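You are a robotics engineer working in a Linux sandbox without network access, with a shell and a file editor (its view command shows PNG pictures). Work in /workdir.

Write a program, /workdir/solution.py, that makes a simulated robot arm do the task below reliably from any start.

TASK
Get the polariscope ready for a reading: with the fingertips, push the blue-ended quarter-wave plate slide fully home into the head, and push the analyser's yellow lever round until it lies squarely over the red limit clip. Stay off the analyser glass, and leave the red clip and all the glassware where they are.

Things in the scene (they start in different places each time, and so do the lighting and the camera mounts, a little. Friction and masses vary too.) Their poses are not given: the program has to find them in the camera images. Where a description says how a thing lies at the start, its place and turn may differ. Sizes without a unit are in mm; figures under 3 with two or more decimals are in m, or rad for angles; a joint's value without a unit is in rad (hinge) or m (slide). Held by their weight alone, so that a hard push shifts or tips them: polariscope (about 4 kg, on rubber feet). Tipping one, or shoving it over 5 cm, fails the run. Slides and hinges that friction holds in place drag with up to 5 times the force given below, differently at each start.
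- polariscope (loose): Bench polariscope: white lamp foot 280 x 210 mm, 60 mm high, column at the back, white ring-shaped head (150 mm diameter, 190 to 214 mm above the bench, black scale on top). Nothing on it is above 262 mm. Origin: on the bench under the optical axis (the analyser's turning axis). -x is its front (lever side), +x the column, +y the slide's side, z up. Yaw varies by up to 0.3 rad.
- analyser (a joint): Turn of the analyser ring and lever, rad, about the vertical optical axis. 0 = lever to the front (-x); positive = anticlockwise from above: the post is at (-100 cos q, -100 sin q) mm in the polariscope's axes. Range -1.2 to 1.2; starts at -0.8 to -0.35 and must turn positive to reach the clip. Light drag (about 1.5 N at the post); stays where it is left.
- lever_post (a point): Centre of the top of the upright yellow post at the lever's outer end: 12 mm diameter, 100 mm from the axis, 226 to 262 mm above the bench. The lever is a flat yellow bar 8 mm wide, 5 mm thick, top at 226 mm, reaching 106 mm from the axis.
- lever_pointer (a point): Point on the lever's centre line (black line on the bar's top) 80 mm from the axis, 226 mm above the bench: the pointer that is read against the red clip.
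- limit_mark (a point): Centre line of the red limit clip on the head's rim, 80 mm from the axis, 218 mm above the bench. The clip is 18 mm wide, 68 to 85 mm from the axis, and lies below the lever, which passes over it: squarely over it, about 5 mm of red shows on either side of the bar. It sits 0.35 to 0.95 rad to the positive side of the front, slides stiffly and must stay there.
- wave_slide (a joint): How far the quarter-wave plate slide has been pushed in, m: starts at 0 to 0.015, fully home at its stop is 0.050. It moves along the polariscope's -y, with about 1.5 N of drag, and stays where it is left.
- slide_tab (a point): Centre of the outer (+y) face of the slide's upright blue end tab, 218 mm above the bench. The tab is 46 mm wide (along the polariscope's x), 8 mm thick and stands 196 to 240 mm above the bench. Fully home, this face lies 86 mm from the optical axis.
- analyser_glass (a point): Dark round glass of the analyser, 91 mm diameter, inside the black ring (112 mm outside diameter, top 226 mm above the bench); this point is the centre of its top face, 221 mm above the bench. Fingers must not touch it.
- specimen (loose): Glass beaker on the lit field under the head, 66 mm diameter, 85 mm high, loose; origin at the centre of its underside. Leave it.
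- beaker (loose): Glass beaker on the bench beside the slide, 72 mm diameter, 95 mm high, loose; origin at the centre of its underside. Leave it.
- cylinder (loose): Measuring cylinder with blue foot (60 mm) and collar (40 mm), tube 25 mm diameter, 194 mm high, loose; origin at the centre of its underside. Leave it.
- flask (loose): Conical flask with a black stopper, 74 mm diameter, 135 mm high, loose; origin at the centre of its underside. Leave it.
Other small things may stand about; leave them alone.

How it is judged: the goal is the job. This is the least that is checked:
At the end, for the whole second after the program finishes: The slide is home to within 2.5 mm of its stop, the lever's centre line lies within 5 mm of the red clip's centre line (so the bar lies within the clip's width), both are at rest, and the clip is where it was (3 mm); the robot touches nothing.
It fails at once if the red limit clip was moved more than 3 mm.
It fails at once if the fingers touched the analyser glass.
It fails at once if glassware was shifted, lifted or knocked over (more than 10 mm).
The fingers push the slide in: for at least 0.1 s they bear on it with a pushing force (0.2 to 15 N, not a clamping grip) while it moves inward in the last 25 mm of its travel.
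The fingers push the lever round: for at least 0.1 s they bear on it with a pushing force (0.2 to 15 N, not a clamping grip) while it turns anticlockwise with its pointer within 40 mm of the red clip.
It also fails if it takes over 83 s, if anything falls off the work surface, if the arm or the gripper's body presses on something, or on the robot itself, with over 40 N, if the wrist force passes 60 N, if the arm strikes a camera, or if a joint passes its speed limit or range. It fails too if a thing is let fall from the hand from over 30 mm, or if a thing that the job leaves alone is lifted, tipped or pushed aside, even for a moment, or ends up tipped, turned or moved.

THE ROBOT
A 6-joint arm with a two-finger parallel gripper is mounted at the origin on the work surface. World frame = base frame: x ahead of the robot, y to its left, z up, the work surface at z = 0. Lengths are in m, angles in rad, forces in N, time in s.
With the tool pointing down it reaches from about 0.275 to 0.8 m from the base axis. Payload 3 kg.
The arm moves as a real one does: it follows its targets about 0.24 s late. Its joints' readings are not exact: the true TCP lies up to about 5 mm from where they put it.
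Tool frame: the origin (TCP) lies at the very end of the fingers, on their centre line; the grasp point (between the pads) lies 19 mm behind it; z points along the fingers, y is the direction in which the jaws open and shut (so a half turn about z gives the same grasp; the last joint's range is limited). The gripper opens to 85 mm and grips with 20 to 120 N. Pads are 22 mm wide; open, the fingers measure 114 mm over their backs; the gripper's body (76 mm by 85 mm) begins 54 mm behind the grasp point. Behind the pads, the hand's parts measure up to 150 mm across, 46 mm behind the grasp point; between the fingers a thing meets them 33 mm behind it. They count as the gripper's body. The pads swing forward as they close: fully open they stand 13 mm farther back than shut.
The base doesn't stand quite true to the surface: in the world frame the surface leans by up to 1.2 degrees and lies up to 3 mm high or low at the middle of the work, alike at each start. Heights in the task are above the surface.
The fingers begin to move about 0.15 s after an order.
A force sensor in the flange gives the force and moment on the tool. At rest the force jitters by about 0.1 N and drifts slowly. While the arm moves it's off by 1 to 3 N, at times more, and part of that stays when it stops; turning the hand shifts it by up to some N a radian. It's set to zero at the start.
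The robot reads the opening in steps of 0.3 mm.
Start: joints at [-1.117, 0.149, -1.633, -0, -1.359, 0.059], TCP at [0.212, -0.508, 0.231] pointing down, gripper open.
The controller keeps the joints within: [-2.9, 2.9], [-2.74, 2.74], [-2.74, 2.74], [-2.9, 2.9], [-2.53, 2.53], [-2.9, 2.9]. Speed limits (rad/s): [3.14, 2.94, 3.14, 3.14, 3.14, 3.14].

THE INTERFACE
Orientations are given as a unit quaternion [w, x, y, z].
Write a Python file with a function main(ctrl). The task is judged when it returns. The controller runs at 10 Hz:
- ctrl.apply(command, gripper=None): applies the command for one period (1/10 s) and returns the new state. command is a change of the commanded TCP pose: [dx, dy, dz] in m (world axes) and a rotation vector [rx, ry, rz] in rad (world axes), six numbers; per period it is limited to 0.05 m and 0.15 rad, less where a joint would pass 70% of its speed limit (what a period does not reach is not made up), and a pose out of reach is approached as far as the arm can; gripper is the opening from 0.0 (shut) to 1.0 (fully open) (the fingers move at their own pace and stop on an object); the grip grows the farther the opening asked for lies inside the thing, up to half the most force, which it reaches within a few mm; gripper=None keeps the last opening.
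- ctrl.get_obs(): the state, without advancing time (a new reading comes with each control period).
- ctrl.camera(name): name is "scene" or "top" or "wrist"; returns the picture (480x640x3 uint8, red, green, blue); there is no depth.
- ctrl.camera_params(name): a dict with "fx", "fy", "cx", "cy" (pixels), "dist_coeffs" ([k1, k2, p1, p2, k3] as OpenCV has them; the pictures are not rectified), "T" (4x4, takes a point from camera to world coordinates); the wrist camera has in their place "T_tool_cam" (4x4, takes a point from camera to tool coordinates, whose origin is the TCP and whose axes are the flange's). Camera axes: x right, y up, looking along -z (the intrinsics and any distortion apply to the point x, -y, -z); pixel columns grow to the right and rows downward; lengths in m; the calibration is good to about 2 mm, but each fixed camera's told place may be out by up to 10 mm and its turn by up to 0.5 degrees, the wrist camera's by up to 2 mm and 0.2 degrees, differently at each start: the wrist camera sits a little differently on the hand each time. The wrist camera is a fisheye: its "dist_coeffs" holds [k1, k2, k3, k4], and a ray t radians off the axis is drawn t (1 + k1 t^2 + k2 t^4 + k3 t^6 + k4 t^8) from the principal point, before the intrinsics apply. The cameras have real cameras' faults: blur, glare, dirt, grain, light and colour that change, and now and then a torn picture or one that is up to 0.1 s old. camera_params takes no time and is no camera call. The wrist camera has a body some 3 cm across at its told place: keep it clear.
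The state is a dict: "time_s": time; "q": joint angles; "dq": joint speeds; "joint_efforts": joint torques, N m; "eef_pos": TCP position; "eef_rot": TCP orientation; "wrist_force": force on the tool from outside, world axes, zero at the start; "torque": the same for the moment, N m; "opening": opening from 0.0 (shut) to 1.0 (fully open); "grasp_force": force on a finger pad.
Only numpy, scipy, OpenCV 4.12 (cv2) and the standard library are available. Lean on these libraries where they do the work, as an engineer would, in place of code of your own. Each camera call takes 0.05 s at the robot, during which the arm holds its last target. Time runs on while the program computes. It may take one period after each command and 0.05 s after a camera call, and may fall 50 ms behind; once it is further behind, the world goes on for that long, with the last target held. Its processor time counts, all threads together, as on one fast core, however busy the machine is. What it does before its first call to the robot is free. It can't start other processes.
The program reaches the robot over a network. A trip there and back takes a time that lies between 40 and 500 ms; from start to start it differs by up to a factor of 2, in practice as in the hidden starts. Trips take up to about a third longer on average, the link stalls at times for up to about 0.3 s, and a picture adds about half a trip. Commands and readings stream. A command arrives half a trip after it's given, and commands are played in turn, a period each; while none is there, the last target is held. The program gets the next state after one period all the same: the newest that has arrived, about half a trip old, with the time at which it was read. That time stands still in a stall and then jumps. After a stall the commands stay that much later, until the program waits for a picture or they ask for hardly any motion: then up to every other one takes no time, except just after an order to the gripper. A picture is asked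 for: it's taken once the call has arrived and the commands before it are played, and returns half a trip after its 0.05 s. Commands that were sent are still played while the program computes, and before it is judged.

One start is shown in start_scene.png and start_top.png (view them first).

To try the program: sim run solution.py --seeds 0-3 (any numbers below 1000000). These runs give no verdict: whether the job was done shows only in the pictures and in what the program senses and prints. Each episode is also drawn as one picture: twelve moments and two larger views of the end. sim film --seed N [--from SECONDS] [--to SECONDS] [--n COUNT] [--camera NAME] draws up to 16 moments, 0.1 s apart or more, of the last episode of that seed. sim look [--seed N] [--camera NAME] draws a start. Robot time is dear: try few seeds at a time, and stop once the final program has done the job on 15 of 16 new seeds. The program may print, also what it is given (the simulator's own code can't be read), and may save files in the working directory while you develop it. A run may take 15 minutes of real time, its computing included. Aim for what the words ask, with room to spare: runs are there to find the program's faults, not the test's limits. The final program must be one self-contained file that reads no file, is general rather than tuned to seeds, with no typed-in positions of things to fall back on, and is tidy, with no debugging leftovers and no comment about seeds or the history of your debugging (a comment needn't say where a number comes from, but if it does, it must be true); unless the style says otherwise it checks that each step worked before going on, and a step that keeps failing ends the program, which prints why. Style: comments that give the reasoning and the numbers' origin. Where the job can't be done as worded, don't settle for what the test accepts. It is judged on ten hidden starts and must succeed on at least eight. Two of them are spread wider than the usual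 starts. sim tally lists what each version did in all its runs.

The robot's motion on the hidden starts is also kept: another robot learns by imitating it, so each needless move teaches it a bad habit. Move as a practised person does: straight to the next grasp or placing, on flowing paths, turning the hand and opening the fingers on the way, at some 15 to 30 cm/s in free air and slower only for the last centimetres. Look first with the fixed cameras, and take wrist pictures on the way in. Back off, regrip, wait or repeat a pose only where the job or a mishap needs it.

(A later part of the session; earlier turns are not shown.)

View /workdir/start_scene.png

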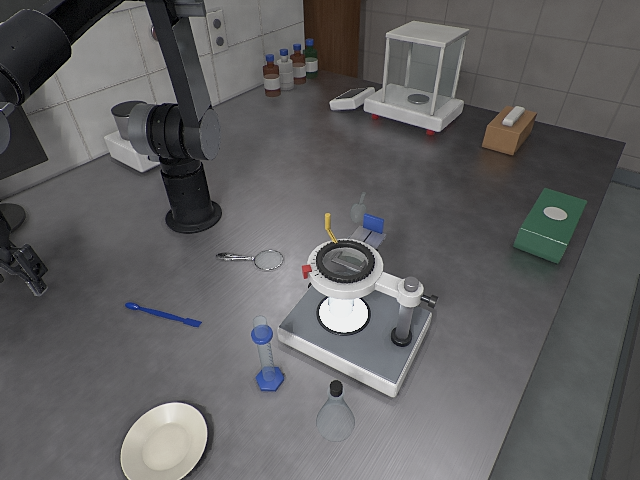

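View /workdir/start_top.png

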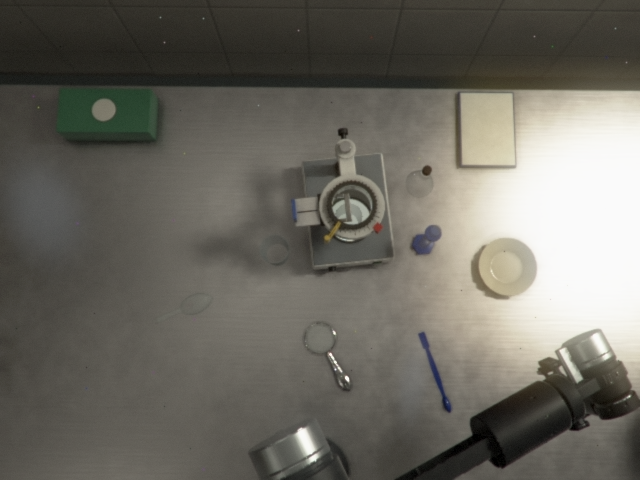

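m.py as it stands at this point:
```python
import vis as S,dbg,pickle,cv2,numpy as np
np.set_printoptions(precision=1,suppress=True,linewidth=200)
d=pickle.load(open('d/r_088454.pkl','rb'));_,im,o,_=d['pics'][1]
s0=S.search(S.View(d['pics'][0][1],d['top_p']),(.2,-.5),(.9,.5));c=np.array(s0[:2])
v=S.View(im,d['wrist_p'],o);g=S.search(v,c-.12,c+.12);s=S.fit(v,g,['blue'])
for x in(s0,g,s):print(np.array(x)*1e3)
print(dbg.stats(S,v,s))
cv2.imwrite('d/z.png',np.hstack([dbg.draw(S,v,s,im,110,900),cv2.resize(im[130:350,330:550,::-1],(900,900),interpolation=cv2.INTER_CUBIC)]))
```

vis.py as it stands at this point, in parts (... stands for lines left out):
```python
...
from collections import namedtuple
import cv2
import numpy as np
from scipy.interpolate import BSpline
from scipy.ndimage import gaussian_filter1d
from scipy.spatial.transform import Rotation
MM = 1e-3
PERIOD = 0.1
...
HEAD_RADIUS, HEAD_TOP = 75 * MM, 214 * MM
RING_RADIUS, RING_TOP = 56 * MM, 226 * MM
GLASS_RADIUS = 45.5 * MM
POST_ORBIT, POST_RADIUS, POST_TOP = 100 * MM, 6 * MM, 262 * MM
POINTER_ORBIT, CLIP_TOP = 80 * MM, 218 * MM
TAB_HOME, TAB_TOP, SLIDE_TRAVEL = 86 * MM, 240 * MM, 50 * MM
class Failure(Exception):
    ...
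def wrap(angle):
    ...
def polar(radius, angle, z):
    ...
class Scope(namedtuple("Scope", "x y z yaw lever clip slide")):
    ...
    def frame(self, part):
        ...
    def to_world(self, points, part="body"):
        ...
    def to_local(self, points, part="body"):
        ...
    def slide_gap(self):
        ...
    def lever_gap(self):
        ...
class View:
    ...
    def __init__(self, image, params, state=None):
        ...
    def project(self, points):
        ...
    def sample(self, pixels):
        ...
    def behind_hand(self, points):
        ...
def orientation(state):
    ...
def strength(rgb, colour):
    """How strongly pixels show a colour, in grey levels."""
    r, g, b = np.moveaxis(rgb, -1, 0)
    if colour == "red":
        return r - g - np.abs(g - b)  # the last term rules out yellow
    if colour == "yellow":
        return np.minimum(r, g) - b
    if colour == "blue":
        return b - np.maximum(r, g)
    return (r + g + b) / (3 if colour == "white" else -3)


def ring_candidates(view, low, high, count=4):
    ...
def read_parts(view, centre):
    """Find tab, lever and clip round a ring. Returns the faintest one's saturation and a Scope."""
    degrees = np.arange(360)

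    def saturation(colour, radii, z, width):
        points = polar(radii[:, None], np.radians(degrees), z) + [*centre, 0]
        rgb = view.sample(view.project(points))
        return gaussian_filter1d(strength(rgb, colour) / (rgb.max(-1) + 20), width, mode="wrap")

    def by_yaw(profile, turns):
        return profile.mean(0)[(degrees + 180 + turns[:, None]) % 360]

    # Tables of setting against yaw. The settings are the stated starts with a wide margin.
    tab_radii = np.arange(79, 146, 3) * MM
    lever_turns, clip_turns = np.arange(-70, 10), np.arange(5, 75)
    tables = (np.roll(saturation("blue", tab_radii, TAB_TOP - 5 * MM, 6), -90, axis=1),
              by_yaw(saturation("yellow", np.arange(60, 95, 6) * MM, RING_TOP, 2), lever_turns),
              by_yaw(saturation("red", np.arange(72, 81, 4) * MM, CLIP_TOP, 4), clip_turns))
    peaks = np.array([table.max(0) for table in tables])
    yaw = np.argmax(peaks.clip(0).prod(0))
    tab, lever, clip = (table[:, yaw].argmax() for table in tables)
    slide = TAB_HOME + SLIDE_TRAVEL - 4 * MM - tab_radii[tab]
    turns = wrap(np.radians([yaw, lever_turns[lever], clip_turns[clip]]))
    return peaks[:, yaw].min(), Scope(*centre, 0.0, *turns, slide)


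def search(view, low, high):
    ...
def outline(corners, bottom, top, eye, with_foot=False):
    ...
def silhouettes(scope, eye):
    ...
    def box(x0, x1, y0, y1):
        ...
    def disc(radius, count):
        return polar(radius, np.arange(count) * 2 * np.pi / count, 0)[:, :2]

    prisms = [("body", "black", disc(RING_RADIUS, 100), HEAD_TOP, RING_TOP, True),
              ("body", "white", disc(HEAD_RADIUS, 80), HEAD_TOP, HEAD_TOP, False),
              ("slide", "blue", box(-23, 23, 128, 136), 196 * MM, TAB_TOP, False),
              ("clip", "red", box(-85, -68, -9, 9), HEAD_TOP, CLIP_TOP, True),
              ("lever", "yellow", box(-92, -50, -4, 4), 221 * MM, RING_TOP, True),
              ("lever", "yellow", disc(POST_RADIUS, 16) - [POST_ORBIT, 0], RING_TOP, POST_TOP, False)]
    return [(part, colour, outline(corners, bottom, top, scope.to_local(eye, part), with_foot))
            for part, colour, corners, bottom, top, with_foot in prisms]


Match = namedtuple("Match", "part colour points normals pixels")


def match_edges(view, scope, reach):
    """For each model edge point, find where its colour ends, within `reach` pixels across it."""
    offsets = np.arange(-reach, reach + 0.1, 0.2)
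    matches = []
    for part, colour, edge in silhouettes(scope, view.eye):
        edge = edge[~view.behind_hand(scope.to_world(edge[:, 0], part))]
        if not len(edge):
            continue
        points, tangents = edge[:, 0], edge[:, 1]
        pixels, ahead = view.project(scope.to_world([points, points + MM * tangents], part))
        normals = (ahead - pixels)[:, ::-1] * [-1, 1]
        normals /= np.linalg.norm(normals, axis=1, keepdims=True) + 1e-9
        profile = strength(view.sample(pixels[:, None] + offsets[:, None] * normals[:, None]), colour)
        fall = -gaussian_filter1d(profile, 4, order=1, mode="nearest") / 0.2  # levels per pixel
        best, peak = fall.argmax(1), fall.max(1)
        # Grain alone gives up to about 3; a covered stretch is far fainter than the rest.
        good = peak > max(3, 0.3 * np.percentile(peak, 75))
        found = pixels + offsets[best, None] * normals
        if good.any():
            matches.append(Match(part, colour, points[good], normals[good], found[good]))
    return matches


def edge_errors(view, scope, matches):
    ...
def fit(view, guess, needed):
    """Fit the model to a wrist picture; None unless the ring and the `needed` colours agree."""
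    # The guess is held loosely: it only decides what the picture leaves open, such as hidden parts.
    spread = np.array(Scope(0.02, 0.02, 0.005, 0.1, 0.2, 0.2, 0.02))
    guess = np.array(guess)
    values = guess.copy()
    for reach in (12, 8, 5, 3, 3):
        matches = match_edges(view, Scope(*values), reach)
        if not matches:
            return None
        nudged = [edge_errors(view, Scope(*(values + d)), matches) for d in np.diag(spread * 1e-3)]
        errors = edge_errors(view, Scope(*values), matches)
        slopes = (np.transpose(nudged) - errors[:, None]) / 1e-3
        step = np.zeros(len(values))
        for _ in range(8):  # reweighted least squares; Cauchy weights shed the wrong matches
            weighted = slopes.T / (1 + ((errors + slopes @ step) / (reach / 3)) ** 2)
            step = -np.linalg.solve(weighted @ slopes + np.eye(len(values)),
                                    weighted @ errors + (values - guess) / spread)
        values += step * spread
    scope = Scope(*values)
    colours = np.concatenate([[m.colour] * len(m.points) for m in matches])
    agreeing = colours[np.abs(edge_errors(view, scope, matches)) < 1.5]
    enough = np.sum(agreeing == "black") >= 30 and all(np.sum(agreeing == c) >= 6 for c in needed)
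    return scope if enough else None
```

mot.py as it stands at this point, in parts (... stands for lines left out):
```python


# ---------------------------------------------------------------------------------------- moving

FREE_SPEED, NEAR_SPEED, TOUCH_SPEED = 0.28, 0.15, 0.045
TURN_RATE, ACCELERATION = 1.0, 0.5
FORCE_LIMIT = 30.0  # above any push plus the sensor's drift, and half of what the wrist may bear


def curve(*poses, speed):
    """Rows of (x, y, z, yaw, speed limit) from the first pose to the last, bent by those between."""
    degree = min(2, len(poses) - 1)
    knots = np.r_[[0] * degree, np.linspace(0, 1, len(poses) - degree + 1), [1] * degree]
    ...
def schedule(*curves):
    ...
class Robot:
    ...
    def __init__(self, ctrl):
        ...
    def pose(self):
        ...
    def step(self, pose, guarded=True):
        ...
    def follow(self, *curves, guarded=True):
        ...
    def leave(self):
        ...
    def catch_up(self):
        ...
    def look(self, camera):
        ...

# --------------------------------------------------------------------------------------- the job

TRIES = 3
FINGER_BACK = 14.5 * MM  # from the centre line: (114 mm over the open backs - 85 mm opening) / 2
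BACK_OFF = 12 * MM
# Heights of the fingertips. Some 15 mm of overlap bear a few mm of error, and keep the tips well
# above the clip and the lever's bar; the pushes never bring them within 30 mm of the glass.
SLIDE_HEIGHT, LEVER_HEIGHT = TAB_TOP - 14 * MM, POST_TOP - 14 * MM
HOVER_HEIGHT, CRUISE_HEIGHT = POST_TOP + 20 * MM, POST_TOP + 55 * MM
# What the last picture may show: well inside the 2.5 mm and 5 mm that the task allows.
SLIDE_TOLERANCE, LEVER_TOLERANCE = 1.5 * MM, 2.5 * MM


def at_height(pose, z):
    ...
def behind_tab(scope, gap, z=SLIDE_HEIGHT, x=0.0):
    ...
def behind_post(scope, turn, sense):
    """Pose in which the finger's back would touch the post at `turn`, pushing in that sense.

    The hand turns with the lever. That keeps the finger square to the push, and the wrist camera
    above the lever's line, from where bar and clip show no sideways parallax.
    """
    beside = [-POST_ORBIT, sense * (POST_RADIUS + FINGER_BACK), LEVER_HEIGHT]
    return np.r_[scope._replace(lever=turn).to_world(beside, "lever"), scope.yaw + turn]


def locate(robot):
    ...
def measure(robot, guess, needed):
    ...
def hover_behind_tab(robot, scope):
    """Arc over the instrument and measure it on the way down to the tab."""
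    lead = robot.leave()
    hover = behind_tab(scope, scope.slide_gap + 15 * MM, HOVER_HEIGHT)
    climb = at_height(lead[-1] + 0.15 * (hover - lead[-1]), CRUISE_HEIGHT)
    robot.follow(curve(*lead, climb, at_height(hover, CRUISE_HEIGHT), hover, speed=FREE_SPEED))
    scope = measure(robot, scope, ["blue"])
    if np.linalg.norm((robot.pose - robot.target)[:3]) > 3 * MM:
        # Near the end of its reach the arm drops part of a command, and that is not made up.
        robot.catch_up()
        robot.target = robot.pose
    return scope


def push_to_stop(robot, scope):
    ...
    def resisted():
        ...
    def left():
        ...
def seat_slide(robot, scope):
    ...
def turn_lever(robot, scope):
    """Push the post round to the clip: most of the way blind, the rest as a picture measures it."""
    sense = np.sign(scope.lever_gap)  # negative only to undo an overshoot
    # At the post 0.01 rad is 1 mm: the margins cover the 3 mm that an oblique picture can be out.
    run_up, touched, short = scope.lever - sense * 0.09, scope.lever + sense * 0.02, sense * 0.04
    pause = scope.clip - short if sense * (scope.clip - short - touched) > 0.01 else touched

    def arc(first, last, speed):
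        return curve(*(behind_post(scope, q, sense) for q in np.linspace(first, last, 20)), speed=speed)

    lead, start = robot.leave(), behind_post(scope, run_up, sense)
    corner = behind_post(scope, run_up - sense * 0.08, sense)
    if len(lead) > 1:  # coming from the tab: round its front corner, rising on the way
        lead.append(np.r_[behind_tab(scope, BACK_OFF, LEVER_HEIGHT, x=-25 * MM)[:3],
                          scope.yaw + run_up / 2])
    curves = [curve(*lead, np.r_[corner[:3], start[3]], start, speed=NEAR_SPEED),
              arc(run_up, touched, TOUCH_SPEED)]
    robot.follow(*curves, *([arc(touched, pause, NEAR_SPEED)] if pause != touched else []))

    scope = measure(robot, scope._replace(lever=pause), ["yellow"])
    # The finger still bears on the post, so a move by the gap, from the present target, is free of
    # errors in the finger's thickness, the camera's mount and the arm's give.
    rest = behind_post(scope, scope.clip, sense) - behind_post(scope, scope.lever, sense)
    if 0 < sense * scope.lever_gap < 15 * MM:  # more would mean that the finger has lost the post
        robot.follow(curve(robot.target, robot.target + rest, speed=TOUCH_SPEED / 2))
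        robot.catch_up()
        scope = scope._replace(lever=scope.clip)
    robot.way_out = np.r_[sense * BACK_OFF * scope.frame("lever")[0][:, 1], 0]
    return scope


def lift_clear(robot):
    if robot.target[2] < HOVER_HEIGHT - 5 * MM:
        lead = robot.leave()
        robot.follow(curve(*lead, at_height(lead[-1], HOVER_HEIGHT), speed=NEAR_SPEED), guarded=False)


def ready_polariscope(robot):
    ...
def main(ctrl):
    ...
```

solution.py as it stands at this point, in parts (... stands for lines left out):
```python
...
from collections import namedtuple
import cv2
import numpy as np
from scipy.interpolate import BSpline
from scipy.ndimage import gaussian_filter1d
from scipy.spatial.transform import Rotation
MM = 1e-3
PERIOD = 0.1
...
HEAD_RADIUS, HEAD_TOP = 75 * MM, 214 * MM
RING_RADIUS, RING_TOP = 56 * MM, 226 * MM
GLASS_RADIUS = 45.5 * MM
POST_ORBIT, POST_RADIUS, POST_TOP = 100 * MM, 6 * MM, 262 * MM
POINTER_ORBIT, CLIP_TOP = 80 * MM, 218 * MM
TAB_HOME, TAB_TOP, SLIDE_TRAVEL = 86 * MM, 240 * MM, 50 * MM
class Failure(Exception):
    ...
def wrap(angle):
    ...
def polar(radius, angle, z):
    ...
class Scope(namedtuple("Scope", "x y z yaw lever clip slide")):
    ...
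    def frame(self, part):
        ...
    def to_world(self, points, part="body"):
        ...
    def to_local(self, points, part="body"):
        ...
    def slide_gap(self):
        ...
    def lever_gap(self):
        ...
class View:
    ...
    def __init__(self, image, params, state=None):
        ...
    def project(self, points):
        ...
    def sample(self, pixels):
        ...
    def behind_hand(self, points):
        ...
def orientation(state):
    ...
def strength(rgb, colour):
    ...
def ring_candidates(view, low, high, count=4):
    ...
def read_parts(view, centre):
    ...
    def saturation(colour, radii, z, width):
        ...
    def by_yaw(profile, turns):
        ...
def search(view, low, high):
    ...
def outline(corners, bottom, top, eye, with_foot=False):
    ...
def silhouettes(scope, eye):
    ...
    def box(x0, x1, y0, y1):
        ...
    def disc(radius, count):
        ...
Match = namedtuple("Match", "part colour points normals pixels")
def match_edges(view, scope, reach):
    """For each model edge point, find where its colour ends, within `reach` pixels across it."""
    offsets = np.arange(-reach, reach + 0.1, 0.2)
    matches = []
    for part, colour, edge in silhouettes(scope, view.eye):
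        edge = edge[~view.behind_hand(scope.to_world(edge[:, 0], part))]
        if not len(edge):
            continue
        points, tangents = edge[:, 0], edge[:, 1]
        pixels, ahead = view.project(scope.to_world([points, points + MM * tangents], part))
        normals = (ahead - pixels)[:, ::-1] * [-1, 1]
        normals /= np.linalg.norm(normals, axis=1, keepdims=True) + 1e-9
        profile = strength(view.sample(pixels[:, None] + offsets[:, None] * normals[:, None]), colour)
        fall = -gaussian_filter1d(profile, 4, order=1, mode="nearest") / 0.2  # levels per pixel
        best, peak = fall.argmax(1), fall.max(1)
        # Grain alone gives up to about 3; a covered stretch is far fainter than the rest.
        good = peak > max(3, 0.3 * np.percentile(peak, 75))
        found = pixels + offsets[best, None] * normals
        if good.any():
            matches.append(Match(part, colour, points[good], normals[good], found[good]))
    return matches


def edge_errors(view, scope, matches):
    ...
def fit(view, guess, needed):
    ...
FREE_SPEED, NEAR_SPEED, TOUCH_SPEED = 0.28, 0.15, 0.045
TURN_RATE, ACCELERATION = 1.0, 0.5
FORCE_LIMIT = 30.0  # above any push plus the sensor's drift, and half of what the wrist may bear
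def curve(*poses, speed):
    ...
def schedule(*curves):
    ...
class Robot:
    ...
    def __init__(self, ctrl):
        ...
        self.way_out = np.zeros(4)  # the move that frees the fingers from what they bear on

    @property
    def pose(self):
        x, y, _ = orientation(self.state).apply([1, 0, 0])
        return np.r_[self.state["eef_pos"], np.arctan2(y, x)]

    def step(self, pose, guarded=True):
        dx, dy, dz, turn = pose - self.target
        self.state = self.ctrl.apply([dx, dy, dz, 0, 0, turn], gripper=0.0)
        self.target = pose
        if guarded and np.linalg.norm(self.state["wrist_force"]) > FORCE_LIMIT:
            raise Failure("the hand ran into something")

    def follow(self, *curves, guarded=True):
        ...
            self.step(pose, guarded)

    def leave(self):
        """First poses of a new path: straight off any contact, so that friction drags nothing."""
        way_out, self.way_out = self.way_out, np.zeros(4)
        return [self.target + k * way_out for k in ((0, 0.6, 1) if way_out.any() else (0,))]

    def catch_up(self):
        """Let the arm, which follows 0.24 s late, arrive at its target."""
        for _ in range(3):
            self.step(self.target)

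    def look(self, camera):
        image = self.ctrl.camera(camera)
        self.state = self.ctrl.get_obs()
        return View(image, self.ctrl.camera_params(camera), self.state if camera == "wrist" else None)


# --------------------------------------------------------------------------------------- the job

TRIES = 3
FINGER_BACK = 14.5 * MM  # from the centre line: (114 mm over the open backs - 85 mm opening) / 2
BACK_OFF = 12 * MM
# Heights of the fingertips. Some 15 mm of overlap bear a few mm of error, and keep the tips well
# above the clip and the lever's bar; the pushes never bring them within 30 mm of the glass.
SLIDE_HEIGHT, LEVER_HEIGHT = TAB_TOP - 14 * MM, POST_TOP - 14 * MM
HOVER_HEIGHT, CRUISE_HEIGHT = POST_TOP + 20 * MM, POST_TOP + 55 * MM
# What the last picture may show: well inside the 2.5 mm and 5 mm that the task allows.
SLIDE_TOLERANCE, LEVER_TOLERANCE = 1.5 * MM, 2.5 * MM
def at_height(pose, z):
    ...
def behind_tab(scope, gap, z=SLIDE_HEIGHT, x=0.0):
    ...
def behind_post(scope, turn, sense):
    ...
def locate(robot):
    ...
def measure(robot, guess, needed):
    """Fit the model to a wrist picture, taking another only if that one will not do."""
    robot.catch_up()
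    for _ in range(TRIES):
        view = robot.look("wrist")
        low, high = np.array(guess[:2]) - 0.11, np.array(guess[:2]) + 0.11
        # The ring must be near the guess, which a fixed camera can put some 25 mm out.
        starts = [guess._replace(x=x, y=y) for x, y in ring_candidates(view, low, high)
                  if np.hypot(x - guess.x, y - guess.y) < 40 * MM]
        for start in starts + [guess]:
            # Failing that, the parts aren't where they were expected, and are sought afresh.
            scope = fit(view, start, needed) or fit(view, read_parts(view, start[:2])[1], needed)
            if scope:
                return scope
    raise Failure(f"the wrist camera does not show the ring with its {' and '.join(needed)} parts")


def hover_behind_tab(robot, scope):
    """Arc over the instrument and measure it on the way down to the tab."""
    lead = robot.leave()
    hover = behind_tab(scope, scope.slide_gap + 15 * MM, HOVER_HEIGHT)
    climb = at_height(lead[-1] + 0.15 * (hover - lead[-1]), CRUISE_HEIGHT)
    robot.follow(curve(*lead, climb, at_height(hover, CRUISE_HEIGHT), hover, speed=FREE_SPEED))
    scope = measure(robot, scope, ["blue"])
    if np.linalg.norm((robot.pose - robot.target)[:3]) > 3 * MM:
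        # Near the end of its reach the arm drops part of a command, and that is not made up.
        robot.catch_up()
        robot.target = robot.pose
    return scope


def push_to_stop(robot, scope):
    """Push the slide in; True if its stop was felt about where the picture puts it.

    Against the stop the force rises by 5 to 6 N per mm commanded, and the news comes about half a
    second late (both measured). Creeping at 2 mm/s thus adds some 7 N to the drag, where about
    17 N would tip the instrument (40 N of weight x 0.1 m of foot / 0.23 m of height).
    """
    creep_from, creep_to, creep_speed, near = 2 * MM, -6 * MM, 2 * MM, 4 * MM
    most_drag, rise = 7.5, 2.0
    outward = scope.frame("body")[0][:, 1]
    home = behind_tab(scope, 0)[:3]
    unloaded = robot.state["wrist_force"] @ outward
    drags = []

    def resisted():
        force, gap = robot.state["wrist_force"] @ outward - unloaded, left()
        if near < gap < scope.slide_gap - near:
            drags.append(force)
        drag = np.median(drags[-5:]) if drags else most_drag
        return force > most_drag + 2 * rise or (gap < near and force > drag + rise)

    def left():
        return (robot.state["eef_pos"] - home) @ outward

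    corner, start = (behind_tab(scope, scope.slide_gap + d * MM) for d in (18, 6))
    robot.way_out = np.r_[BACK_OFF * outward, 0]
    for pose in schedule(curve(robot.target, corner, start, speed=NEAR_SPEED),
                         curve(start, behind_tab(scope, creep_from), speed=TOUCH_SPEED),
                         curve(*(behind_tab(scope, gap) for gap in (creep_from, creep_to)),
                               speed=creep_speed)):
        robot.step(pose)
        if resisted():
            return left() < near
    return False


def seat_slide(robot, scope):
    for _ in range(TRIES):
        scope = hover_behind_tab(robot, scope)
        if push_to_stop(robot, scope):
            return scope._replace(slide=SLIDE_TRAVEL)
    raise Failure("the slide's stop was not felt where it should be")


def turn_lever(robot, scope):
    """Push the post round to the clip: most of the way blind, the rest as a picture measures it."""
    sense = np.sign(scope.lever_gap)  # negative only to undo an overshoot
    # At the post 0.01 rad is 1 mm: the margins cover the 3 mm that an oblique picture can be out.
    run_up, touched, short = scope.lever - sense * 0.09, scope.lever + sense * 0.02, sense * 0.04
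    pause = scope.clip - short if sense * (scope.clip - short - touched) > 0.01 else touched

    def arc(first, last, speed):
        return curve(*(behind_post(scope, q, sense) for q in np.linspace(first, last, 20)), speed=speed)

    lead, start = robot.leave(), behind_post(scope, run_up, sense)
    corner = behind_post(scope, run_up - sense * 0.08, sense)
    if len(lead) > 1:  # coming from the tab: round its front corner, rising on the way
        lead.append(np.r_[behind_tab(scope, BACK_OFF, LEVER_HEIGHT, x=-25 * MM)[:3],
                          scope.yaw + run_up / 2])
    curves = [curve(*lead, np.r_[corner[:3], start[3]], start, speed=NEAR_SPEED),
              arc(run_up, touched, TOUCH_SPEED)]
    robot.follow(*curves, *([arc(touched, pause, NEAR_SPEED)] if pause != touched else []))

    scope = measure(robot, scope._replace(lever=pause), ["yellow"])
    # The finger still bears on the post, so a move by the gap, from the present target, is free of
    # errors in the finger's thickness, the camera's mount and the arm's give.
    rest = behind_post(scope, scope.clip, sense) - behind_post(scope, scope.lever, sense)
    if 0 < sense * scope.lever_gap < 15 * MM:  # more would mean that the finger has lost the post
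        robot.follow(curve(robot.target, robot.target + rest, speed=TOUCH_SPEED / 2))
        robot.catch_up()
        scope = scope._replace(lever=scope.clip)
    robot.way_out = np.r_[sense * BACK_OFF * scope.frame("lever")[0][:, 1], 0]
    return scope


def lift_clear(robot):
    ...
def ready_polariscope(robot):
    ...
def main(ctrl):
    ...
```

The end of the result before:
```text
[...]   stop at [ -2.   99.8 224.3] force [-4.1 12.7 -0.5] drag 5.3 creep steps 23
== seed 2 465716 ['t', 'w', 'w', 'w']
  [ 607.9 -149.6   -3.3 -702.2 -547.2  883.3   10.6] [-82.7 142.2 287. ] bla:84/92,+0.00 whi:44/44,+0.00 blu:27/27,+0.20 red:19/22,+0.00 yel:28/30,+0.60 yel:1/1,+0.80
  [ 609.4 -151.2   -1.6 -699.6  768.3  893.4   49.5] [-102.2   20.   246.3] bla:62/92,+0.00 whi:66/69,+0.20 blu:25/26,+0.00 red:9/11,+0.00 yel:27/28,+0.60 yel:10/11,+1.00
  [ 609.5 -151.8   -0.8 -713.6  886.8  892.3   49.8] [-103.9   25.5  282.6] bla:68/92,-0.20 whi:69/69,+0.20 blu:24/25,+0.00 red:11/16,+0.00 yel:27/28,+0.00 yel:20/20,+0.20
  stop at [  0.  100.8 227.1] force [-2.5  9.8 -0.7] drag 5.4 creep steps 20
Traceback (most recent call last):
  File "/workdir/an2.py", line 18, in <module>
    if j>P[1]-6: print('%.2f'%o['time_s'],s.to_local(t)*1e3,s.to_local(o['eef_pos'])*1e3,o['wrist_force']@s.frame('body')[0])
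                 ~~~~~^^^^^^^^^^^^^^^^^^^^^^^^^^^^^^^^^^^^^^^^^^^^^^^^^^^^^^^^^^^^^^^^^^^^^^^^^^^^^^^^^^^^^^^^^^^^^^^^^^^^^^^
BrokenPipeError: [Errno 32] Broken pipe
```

```bash
cd /workdir; python3 - <<'E'
def rep(s,a,b):
    assert s.count(a)==1,a
    return s.replace(a,b)
def span(s,a,b,new):
    i=s.index(a);return s[:i]+new+s[s.index(b,i):]
s=open('vis.py').read()
s=rep(s,'''        edge = edge[~view.behind_hand(scope.to_world(edge[:, 0], part))]
''','''        places = scope.to_world(edge[:, 0], part)
        hidden = view.behind_hand(places)
        if part == "clip":  # under the 8 mm bar, or so near that the two blur together
            hidden |= np.abs(scope.to_local(places, "lever")[:, 1]) < 7 * MM
        edge = edge[~hidden]
''')
open('vis.py','w').write(s)
s=open('mot.py').read()
s=rep(s,'''FORCE_LIMIT:
''','''FORCE_LIMIT:
            self.step(self.pose, guarded=False)  # take the load off at once
''')
s=span(s,"    def catch_up","    def look",'''    def catch_up(self):
        """Hold the target until the arm, which follows 0.24 s late, has all but arrived.

        A stall of the link adds to that delay, so the readings decide. The 4 mm allow for the
        arm's give under a push; the rest of the move ends while the next call is on its way.
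        """
        for held in range(10):
            if held >= 3 and self.lag < 4 * MM:
                break
            self.step(self.target)

''')
s=rep(s,"    def step(self",'''    @property
    def lag(self):
        return np.linalg.norm(self.state["eef_pos"] - self.target[:3])

    def step(self''')
s=rep(s,"np.linalg.norm((robot.pose - robot.target)[:3]) > 3 * MM","robot.lag > 2 * MM")
s=rep(s,"        robot.catch_up()\n        robot.target = robot.pose","        robot.target = robot.pose")
s=rep(s,"BACK_OFF = 12 * MM","BACK_OFF = 15 * MM")
s=span(s,"def push_to_stop","def seat_slide",'''def push_to_stop(robot, scope):
    """Push the slide in; True if its stop was felt about where the picture puts it.

    Against the stop the force rises by 4 to 6 N per mm commanded, and the news comes about half a
    second late (both measured). Each mm/s of creep thus adds some 3 N to the drag, where about
    17 N would tip the instrument (40 N of weight x 0.1 m of foot / 0.23 m of height). So the
    stiffer the slide, the slower the creep.
    """
    stiffness, most_drag = 5.5 / MM, 5 * 1.5
    rise = 2.0  # the force wanders by up to 1 N while the slide runs
    doubt, near = 1.5 * MM, 4 * MM  # the usual and the worst error in the stop's place
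    outward = np.r_[scope.frame("body")[0][:, 1], 0]
    home = behind_tab(scope, 0)
    unloaded = robot.state["wrist_force"]  # the sensor's zero has shifted on the way here

    # Swing down behind the tab, and take over from that path at full speed once it runs level.
    corner, start = (behind_tab(scope, scope.slide_gap + d * MM) for d in (18, 6))
    for pose in schedule(curve(robot.target, corner, start, speed=NEAR_SPEED),
                         curve(start, home, speed=TOUCH_SPEED)):
        robot.step(pose)
        if np.isclose(pose[2], home[2]):
            break

    robot.way_out = BACK_OFF * outward
    drags = []
    while (ahead := (robot.target - home) @ outward) > -2 * near:
        gap = (robot.pose - home) @ outward
        force = (robot.state["wrist_force"] - unloaded) @ outward[:3]
        if near < gap < scope.slide_gap - near:
            drags.append(force)
        drag = np.median(drags[-5:]) if drags else most_drag
        if force > most_drag + 2 * rise or (gap < near and force > drag + rise):
            return gap < near
        # The arm gives under the drag, so the target has to lead by that much before it slows.
        to_creep = ahead + drag / stiffness - doubt
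        creep = np.interp(drag, [2, most_drag], [3.2 * MM, 2 * MM])
        speed = np.clip(0.6 * to_creep / PERIOD, creep, TOUCH_SPEED)
        robot.step(robot.target - speed * PERIOD * outward)
    return False


''')
s=span(s,"    run_up, touched, short","    scope = measure(robot, scope._replace(lever=pause)",'''    run_up, pause = scope.lever - sense * 0.09, scope.clip - sense * 0.04
    if sense * (pause - scope.lever) < 0.03:  # a small correction: still make sure of contact
        pause = scope.lever + sense * 0.03
    arc = curve(*(behind_post(scope, q, sense) for q in np.linspace(run_up, pause, 40)),
                speed=NEAR_SPEED)
    turn = arc[:, 3] - scope.yaw
    arc[(abs(turn - run_up) < 0.11) | (abs(turn - pause) < 0.1), 4] = TOUCH_SPEED

    if robot.way_out.any():  # from the tab: round its front corner, rising on the way
        rounding = behind_tab(scope, BACK_OFF, LEVER_HEIGHT, x=-25 * MM) + [0, 0, 0, run_up / 2]
        lining_up = np.r_[behind_post(scope, run_up - sense * 0.08, sense)[:3], arc[0, 3]]
        via = [rounding, lining_up]
    else:  # from above: stay over the post's top until past it, then straight down
        via = [at_height(arc[0], robot.target[2] - drop * MM) for drop in (0, 8)]
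    robot.follow(curve(*robot.leave(), *via, arc[0, :4], speed=NEAR_SPEED), arc)

''')
open('mot.py','w').write(s)
E
cat > go.sh <<'E'
cat vis.py mot.py > solution.py; cat solution.py $3 rec.py > dev.py; sim run dev.py --seeds $1 > d/$2.txt; grep -v 'drawn\|printed' d/$2.txt | sed 's/(forces.*)://'; python3 an2.py d/$2.txt
E
sh go.sh 0,5,6,7 o2
```

View /workdir/d/z.png

```text
seed 0: ran (16.69 s)
  peaks  {'wrist_N': 12.33, 'joint_speed': 0.36}
    Ready: slide 0.1 mm from home, lever 0.0 mm from the clip's centre line
    id 896044
seed 5: ran (15.63 s)
  peaks  {'wrist_N': 11.9, 'joint_speed': 0.37}
    Ready: slide 0.2 mm from home, lever 0.1 mm from the clip's centre line
    id 931456
seed 6: ran (14.92 s)
  peaks  {'wrist_N': 10.37, 'joint_speed': 0.36}
    Ready: slide -0.0 mm from home, lever 0.4 mm from the clip's centre line
    id 927613
seed 7: ran (16.89 s)
  peaks  {'wrist_N': 11.99, 'joint_speed': 0.35}
    Ready: slide 0.0 mm from home, lever 0.2 mm from the clip's centre line
    id 719870
4 run
== seed 0 896044 ['t', 'w', 'w', 'w']
  [ 640.9  -94.4   -1.3 -611.2 -712.2  749.5    9.6] [-104.1  122.6  283.9] bla:82/93,+0.20 whi:42/42,-0.20 blu:27/30,+0.20 red:16/22,+0.00 yel:24/28,+0.80
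  [ 642.7  -95.6    0.  -621.2  705.7  759.3   49.6] [-101.8   20.3  247.2] bla:64/96,+0.00 whi:56/57,+0.00 blu:31/31,+0.20 red:9/9,+0.00 yel:27/28,+0.20 yel:11/11,+0.80
  [ 642.8  -95.5    0.5 -622.4  759.3  760.    49.9] [-102.1   35.2  281.8] bla:77/97,-0.20 whi:59/59,+0.20 blu:30/32,+0.20 red:8/10,-0.10 yel:27/28,+0.00 yel:20/20,+0.30
  stop at [ -0.4 100.7 227.3] force [-2.5 13.1 -0.4] drag 8.4 creep steps 20
== seed 5 931456 ['t', 'w', 'w', 'w']
  [ 652.5  -84.9   -3.1 -310.8 -655.2  871.2   -0.4] [-106.8  131.4  285.7] bla:82/93,+0.20 whi:42/42,+0.00 blu:27/27,+0.20 red:17/22,+0.20 yel:23/24,+0.90 yel:1/2,+1.40
  [ 655.6  -82.7   -1.2 -316.4  814.6  875.6   49.5] [-105.3   19.9  246.3] bla:65/99,-0.20 whi:65/68,+0.20 blu:30/31,+0.20 red:7/9,+0.00 yel:23/24,+0.30 yel:14/14,+0.50
  [ 655.8  -82.8   -0.9 -319.6  877.8  876.2   49.8] [-104.6   32.9  283.2] bla:75/99,-0.20 whi:69/69,+0.20 blu:26/30,+0.10 red:9/10,-0.10 yel:24/24,+0.20 yel:20/20,+0.00
  stop at [ -0.4 102.  223.1] force [-0.9 11.  -6.2] drag 6.1 creep steps 10
== seed 6 927613 ['t', 'w', 'w', 'w']
  [ 672.  -144.2   -1.2 -232.4 -691.2  477.6    7.7] [-104.2  121.8  284.1] bla:76/94,+0.20 whi:40/40,+0.00 blu:29/29,+0.20 red:16/22,+0.80 yel:21/29,+1.00
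  [ 673.1 -144.3   -0.2 -240.5  423.3  462.9   49.6] [-102.8   20.2  246.3] bla:64/94,-0.20 whi:55/55,+0.20 blu:32/33,+0.40 red:7/8,+0.00 yel:24/24,+0.60 yel:5/11,+1.60
  [ 673.2 -144.3    0.3 -243.7  459.1  464.6   50. ] [-101.9   32.7  281.7] bla:67/98,-0.20 whi:66/66,+0.20 blu:28/30,+0.20 red:9/10,-0.20 yel:24/24,+0.60 yel:16/18,-0.20
  stop at [ -0.3 100.4 222.6] force [-1.1 11.4 -0.7] drag 6.5 creep steps 17
== seed 7 719870 ['t', 'w', 'w', 'w']
  [ 594.9    4.4    0.3 -652.6 -707.7  721.6   -0.4] [-110.9  124.9  282.3] bla:91/97,+0.40 whi:43/43,+0.00 blu:33/33,+0.20 red:22/22,+0.20 yel:25/27,+0.40 yel:4/4,+0.80
  [ 597.3    4.6    1.5 -652.1  673.4  715.8   49.7] [-102.7   19.3  247.4] bla:50/75,-0.20 whi:63/64,+0.20 blu:25/28,+0.40 red:7/8,-0.10 yel:24/24,+0.50 yel:12/12,+0.40
  [ 597.2    4.7    1.7 -650.3  713.6  716.    50. ] [-102.5   34.3  280.7] bla:54/79,-0.40 whi:67/67,+0.40 blu:24/27,+0.40 red:10/10,+0.00 yel:24/24,+0.40 yel:20/20,+0.00
  stop at [ -0.4 100.2 225.7] force [-1.4 10.6 -7.1] drag 7.4 creep steps 19
```

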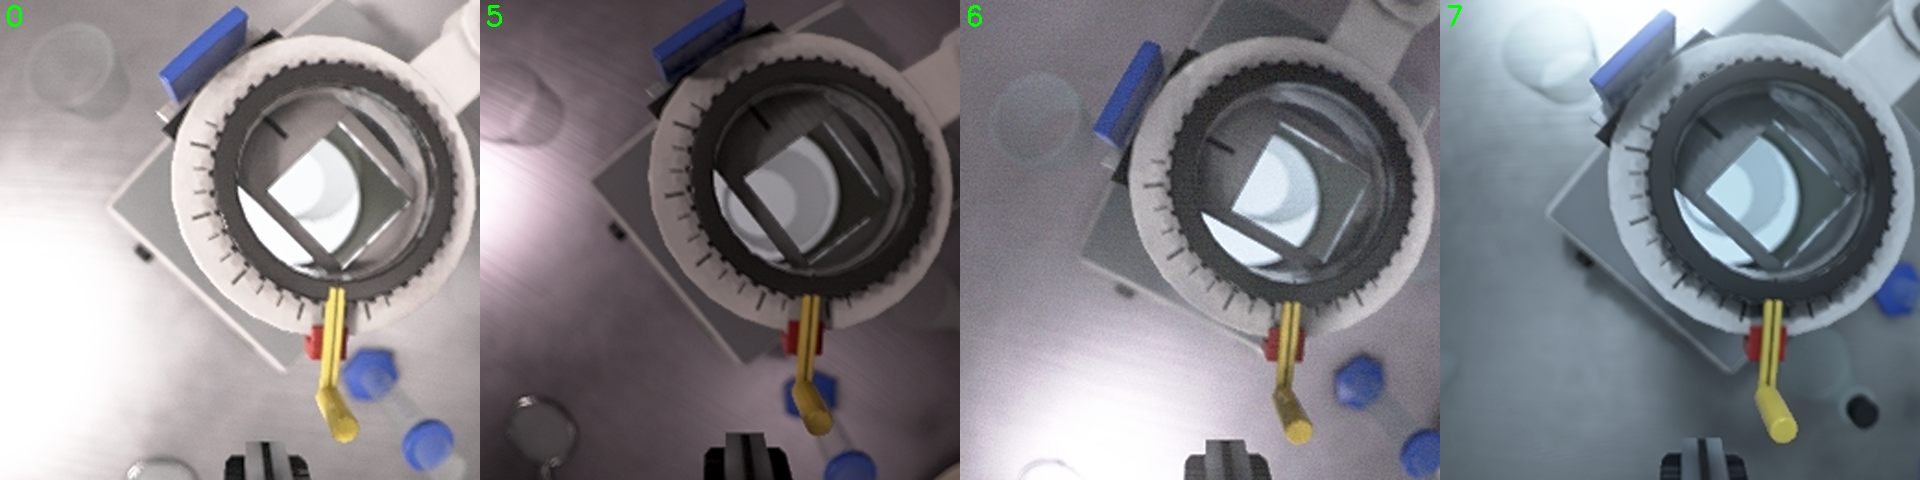

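```bash
cd /workdir; python3 - <<'E'
def rep(s,a,b):
    assert s.count(a)==1,a
    return s.replace(a,b)
s=open('vis.py').read()
s=rep(s,"np.arange(-70, 10)","np.arange(-70, 70)")
s=rep(s,"The settings are the stated starts with a wide margin.","The settings cover the stated ranges, with a margin.")
open('vis.py','w').write(s)
s=open('mot.py').read()
s=rep(s,'''    beside = [-POST_ORBIT, sense''','''    orbit = POST_ORBIT - 2 * MM  # wrist pictures show the hand straying outward by that much
    beside = [-orbit, sense''')
s=rep(s,'''HOVER_HEIGHT)
    climb''','''HOVER_HEIGHT)
    hover[:2] *= min(1, REACH / np.hypot(*hover[:2]))
    climb''')
s=rep(s,"FORCE_LIMIT = ","REACH = 0.79  # just inside the arm's 0.8 m\nFORCE_LIMIT = ")
s=rep(s,'''    if robot.way_out.any():  # from''','''    if scope.lever > 0:  # only a lever on the tab's side can be reached at pushing height
        lift_clear(robot)
    if robot.way_out.any():  # from''')
w='''    robot.way_out = np.r_[sense * BACK_OFF * scope.frame("lever")[0][:, 1], 0]
'''
s=rep(s,w,'')
s=rep(s,'''
    scope = measure(robot, scope._replace(lever=pause), ["yellow"])
''','''    scope = scope._replace(lever=pause)
'''+w+'''
    scope = measure(robot, scope, ["yellow"])
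''')
s=rep(s,"the pushes never bring them within 30 mm of the glass","both pushes stay outside the head's rim, off the glass")
open('mot.py','w').write(s)
E
cat > inj.py <<'E'

_p,_t=push_to_stop,turn_lever
_n=[0,0]
def push_to_stop(r,s):
    _n[0]+=1
    if _n[0]>1: return _p(r,s)
    c,a=(behind_tab(s,s.slide_gap+d*MM) for d in(18,6))
    r.follow(curve(r.target,c,a,speed=.15),curve(a,behind_tab(s,.004),speed=.045));r.catch_up();r.way_out=np.r_[.015*s.frame('body')[0][:,1],0];return True
def turn_lever(r,s):
    _n[1]+=1;s=_t(r,s)
    if _n[1]==1: r.follow(curve(r.target,r.target-r.way_out*.45,speed=.03));r.catch_up()
    return s
E
sh go.sh 8,9 o3 inj.py
```

```text
seed 8: ran (37.88 s, 0.05 s of it while the program computed)
  peaks  {'wrist_N': 16.04, 'joint_speed': 0.39}
    Ready: slide 0.7 mm from home, lever 0.2 mm from the clip's centre line
    id 537633
seed 9: ran (26.59 s)
  peaks  {'wrist_N': 11.52, 'joint_speed': 0.38}
    Ready: slide 0.5 mm from home, lever 0.4 mm from the clip's centre line
    id 271449
2 run
== seed 8 537633 ['t', 'w', 'w', 'w', 'w', 'w', 'w', 'w']
  [ 542.   103.8    7.1  194.2 -678.6  586.8    8.6] [-97.5 117.8 275.5] bla:71/82,-0.10 whi:20/21,+0.00 blu:26/28,+0.20 red:17/22,+0.80 yel:15/27,+1.00
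  [542.5  97.8   3.1 183.1 454.5 566.1  38.1] [-99.2  18.  252. ] bla:60/90,+0.00 whi:58/58,+0.10 blu:31/33,+0.40 red:9/12,+0.00 yel:26/28,+0.70 yel:5/10,+1.40
  [542.8  97.7   3.2 181.3 624.4 578.8  38.5] [-95.7  28.9 279.1] bla:72/97,+0.00 whi:66/66,+0.20 blu:29/31,+0.20 red:7/8,-0.20 yel:26/28,+0.60 yel:15/20,+0.60
  [548.3 109.4  11.1 247.4 564.1 521.4  46.4] [ 62.5  98.4 274.9] bla:56/98,-0.30 whi:10/17,+1.00 blu:29/32,+0.40 red:3/5,-1.00 yel:16/19,+1.00 yel:8/8,-0.00
  [540.7  97.7   3.3 196.  619.9 556.9  46. ] [ 77.7 102.6 290.4] bla:73/88,-0.10 whi:21/23,+0.20 blu:31/33,+0.40 red:9/9,+0.60 yel:17/21,+0.60 yel:10/10,+0.20
  [542.3  98.3   2.8 180.5 627.3 582.3  49.1] [-101.2  -19.3  248.5] bla:64/94,+0.00 whi:60/60,+0.00 blu:30/30,+0.20 red:7/8,+0.00 yel:28/28,+0.60 yel:10/11,+1.20
  [542.2  98.8   3.1 183.4 581.6 578.5  49.3] [-100.3  -33.2  277.9] bla:68/97,+0.00 whi:65/66,+0.00 blu:35/35,+0.20 red:10/10,+0.40 yel:28/28,+0.20 yel:14/20,+0.50
  stop at [ -0.5 108.9 223.5] force [-2.   7.8 -0.8] drag 6.4 creep steps 0
== seed 9 271449 ['t', 'w', 'w', 'w', 'w', 'w', 'w']
  [ 625.8   28.     0.1    6.4 -436.4  931.7   13.7] [-60.4 150.3 282.6] bla:85/95,+0.20 whi:42/42,+0.00 blu:27/27,+0.20 red:21/22,+0.20 yel:27/30,+0.60
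  [628.3  30.4   2.2  -2.7 872.8 939.5  46.8] [-102.1   20.1  246.4] bla:56/94,+0.00 whi:64/65,+0.20 blu:31/31,+0.20 red:7/9,+0.00 yel:26/28,+0.40 yel:11/11,+1.00
  [ 628.5   30.4    2.9   -5.4 1003.5  938.5   47.1] [-100.3   33.   279.2] bla:66/97,-0.20 whi:69/69,+0.20 blu:26/27,+0.20 red:7/9,+0.00 yel:27/28,+0.40 yel:16/20,+0.30
  [626.   29.4   1.2   6.  994.5 936.2  47.5] [102.1  61.6 284.4] bla:75/86,+0.00 whi:44/44,+0.20 blu:26/26,+0.00 red:8/9,+0.20 yel:26/28,-0.10 yel:20/20,+0.20
  [ 627.8   31.4    1.9   -4.4 1008.6  953.1   49.3] [-103.1  -18.   247.3] bla:44/70,-0.20 whi:51/51,+0.20 blu:29/29,+0.20 red:7/9,+0.00 yel:28/28,+0.60 yel:10/10,+0.80
  [627.8  30.7   2.1  -7.6 952.  956.7  49.5] [-100.6  -32.1  278.8] bla:44/70,-0.20 whi:47/48,+0.20 blu:25/25,+0.20 red:9/9,+0.00 yel:28/28,+0.50 yel:20/20,+0.50
  stop at [  0.2 114.5 227.3] force [-1.4  7.3  2. ] drag 5.9 creep steps 0
```

```bash
cd /workdir; cat > m.py <<'E'
import solution as S,dbg,pickle,cv2,numpy as np
np.set_printoptions(precision=1,suppress=True,linewidth=200)
d=pickle.load(open('d/r_537633.pkl','rb'));R=[]
for k in (0,3,4):
    i,g,n,r=d['fits'][k];_,im,o,_=d['pics'][i];v=S.View(im,d['wrist_p'],o);s=S.fit(v,S.Scope(*g),n);print(np.array(g)*1e3,np.array(s)*1e3);R.append(dbg.draw(S,v,s,im,110))
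cv2.imwrite('d/z.png',np.hstack(R))
E
python3 m.py
```

View /workdir/d/z.png

```text
[ 542.5   97.5    0.   192.  -733.   576.     5. ] [ 542.   103.8    7.1  194.2 -678.6  586.8    8.6]
[544.   99.    3.2 181.3 624.4 578.8  38.5] [548.3 109.4  11.1 247.4 564.1 521.4  46.4]
[544.6  98.1  11.1 247.4 564.1 521.4  46.4] [540.7  97.7   3.3 196.  619.9 556.9  46. ]
```

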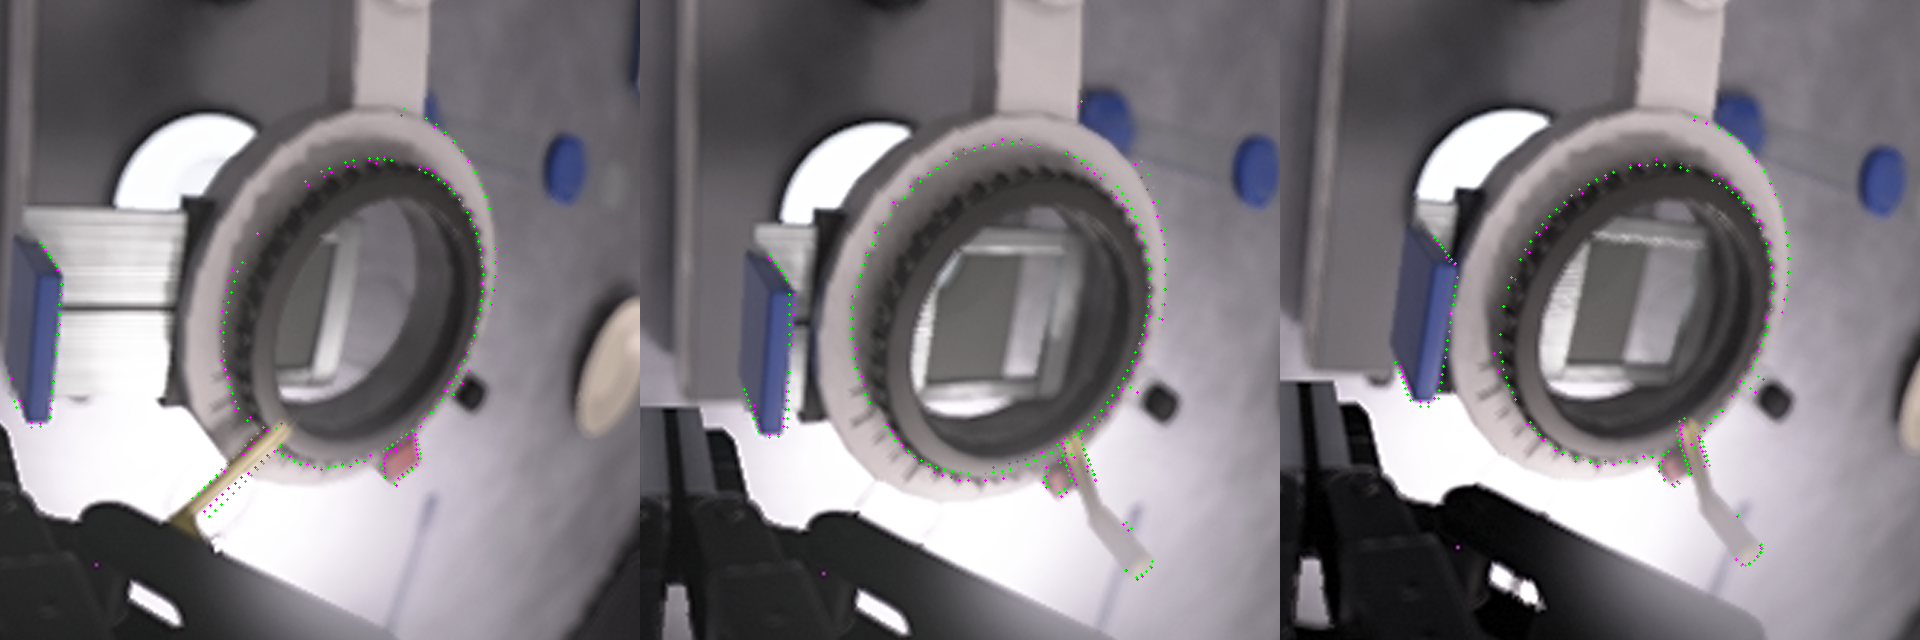

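```bash
cd /workdir; cat > bench.py <<'E'
import pickle,glob,numpy as np,types,sys
np.set_printoptions(precision=1,suppress=True,linewidth=220)
def load(src):
    m=types.ModuleType('m');exec(src,m.__dict__);return m
def cases():
    C=[]
    for f in sorted(glob.glob('d/r_*')):
        d=pickle.load(open(f,'rb'));F=[x for x in d['fits'] if x[3]];T=F[-1][3]
        for k,(i,g,n,r) in enumerate(F):
            if k==0 or (n==['blue'] and len(F)!=8): C.append((f[4:10],d['pics'][i][1],d['wrist_p'],d['pics'][i][2],g[:2]+(0.,)+g[3:],T))
    return C
def run(name,src,C):
    S=load(src);rng=np.random.default_rng(0);E=[]
    for k,im,p,o,g,T in C:
        v=S.View(im,p,o);T=S.Scope(*T);e=[]
        for _ in range(5):
            s=S.fit(v,S.Scope(*(g+rng.normal(size=7)*[.0015,.0015,.001,.015,.02,.02,.002])),['blue'])
            e.append(T.to_local(np.array(s[:3]))*1e3 if s else [99]*3)
        e=np.array(e);E.append(e[abs(e).argmax(0),[0,1,2]])
    print(name);print(np.array(E).T)
if __name__=='__main__':
    C=cases();print([c[0] for c in C]);b=open('vis.py').read()
    def log(s): return s.replace('return (r + g + b) / (3 if colour == "white" else -3)','return (60 if colour == "white" else -60) * np.log((r + g + b) / 3 + 10)')
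    def inv(s): return s.replace('''        fall = -gauss''','''        if colour=="black":
            lo,hi=np.percentile(-profile,[10,90]); profile=np.maximum(profile,-(lo+.5*(hi-lo)))
        fall = -gauss''')
    def zf(s): return s.replace("        step = np.zeros(len(values))","        slopes[:,2]*=reach<=3\n        step = np.zeros(len(values))")
    def foot(s): return s.replace("196 * MM, TAB_TOP, False","196 * MM, TAB_TOP, True")
    for n,s in dict(base=b,log=log(b),clip=inv(b),zf=zf(b),logzf=zf(log(b)),clipzf=zf(inv(b)),logclip=inv(log(b))).items(): run(n,s,C)
E
python3 bench.py
```

```text
['088454', '271449', '271449', '318125', '331727', '465716', '537633', '537633', '537633', '719870', '896044', '927613', '931456']
base
[[ 0.1 -2.  -1.8 -0.9  0.8 -2.7  0.8  7.9  0.2 -1.7 -2.2 -1.2 -2.4]
 [ 0.1 -2.8 -1.3 -1.5 -1.1  0.7  5.   9.4  2.3 -1.7 -0.4 -0.2 -3.1]
 [-0.5 -2.  -0.9 -1.8 -2.7 -2.6  4.1  8.4  2.7 -1.5 -1.9 -1.6 -2.2]]
log
[[ -0.6  -2.2  -2.1  -1.4   0.3  -2.9  -2.   -1.8  -2.   -1.9  -2.9  -1.5  -2.7]
 [ -1.6  -3.6  -1.8  -2.2  -2.3  -0.   -3.   -2.7 -14.1  -2.3  -2.1  -1.1  -4. ]
 [ -1.6  -2.6  -1.4  -2.3  -3.6  -3.2  -2.2  -2.4 -16.8  -1.9  -3.1  -2.3  -2.8]]
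clip
[[ -0.5  -2.5  -2.1  -1.9   0.1  -3.2  -2.2  -2.2  -2.4  -2.6  -2.9  -1.7  -2.8]
 [ -1.5  -4.   -1.9  -3.   -3.2  -0.6 -17.  -13.6 -14.6  -3.4  -2.2  -2.7  -4.5]
 [ -1.9  -3.2  -1.9  -3.3  -4.4  -3.8 -19.3 -19.2 -19.9  -3.1  -3.5  -4.   -3.5]]
zf
[[ 0.1 -2.  -1.8 -0.9  0.8 -2.6 -1.6  5.8 -1.8 -1.7 -2.2 -1.2 -2.4]
 [ 0.1 -2.8 -1.4 -1.5 -1.1  0.7 -2.   6.6 -1.1 -1.7 -0.4 -0.2 -3.1]
 [-0.5 -2.  -0.9 -1.8 -2.7 -2.6 -1.2  2.8 -0.1 -1.5 -1.9 -1.6 -2.2]]
logzf
[[-0.7 -2.2 -2.1 -1.4  0.3 -2.9 -2.  -1.7 -2.  -2.  -2.9 -1.5 -2.7]
 [-1.7 -3.6 -1.8 -2.3 -2.3 -0.  -3.  -0.7 -1.8 -2.3 -2.1 -1.2 -4.1]
 [-1.7 -2.6 -1.4 -2.4 -3.6 -3.2 -2.1 -0.1 -0.9 -2.  -3.2 -2.4 -2.9]]
clipzf
[[-0.6 -2.5 -2.2 -1.9  0.1 -3.2 -2.  -1.5 -1.9 -2.6 -2.9 -1.7 -2.8]
 [-1.6 -4.1 -1.9 -2.9 -3.2 -0.6 -3.8 -0.8 -2.2 -3.4 -2.2 -2.4 -4.5]
 [-2.  -3.2 -1.9 -3.3 -4.4 -3.8 -3.6 -1.  -2.3 -3.1 -3.5 -3.8 -3.5]]
logclip
[[ -1.   -2.7  -2.6  -2.2   0.2  -3.5  -2.3  -2.8  -3.5  -2.9  -3.2  -1.8  -3. ]
 [ -3.   -4.7  -2.6  -3.6  -2.6  -1.2  -8.8 -13.9 -15.4  -4.   -3.2  -4.2  -5.2]
 [ -2.7  -3.6  -2.5  -3.7  -4.1  -4.2  -9.8 -21.  -23.5  -3.4  -4.1  -5.4  -3.9]]
```

```bash
cd /workdir; python3 - <<'E'
def rep(s,a,b):
    assert s.count(a)==1,a
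    return s.replace(a,b)
s=open('vis.py').read()
s=rep(s,'''        fall = -gauss''','''        if colour == "black" and reach > FINE_REACH:
            # The ring's shadow on the head can be the larger step, but the ring is the larger ratio.
            profile = -60 * np.log(10 - profile)
        fall = -gauss''')
s=rep(s,'''Match = named''','''FINE_REACH = 3  # pixels
Match = named''')
s=rep(s,"(12, 8, 5, 3, 3)","(12, 8, 5, FINE_REACH, FINE_REACH)")
s=rep(s,"        step = np.zeros(len(values))",'''        if reach > FINE_REACH:  # the height is known to a few mm: don't let wrong matches rescale it
            slopes[:, 2] = 0
        step = np.zeros(len(values))''')
open('vis.py','w').write(s)
from bench import *
C=cases();print([c[0] for c in C])
for z in('0.005','0.001','0.0005'): run(z,s.replace("0.02, 0.005,","0.02, %s,"%z),C)
run('ring reach',s.replace("0.02, 0.005,","0.02, 0.001,").replace("        best, peak =","        if part=='body': fall*=np.exp(-.5*(offsets/5)**2)\n        best, peak ="),C)
E
```

```text
['088454', '271449', '271449', '318125', '331727', '465716', '537633', '537633', '537633', '719870', '896044', '927613', '931456']
0.005
[[ 0.1 -2.  -1.8 -0.9  0.8 -2.7 -1.6 -1.5 -1.7 -1.7 -2.2 -1.2 -2.4]
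 [ 0.1 -2.8 -1.4 -1.5 -1.2  0.7 -1.8 -0.4 -1.1 -1.7 -0.3 -0.2 -3.1]
 [-0.6 -2.  -0.9 -1.8 -2.8 -2.6 -1.   0.6  0.1 -1.5 -1.9 -1.6 -2.2]]
0.001
[[ 0.3 -2.1 -2.  -0.7  1.  -2.3 -1.7 -2.  -2.2 -1.8 -2.2 -1.1 -2.2]
 [ 0.5 -3.  -1.7 -1.1 -1.1  1.6 -3.  -1.3 -3.2 -2.   0.6  0.4 -2.8]
 [-0.6 -2.3 -1.3 -1.3 -2.7 -2.  -2.2 -0.8 -2.7 -1.9 -1.8 -1.4 -1.8]]
0.0005
[[ 0.6 -2.3 -2.4 -0.3  1.3 -2.  -1.9 -2.3 -2.2 -2.  -2.1 -1.  -2. ]
 [ 1.1 -3.4 -2.1  0.5 -0.9  2.9 -3.8 -3.4 -6.  -2.5  1.4  1.1 -2.2]
 [-0.7 -2.8 -1.9  0.5 -2.5 -1.4 -3.1 -3.1 -5.9 -2.4 -1.7 -1.2  1.5]]
ring reach
[[ 0.4 -2.1 -2.  -0.7  1.  -2.4 -1.8 -2.  -2.2 -1.8 -2.2 -1.1 -2.2]
 [ 0.7 -3.  -1.7 -1.1 -1.   1.6 -3.1 -1.3 -3.4 -2.   0.6  0.5 -2.8]
 [-0.6 -2.3 -1.3 -1.2 -2.6 -2.  -2.3 -0.9 -2.8 -1.9 -1.9 -1.4 -1.8]]
```

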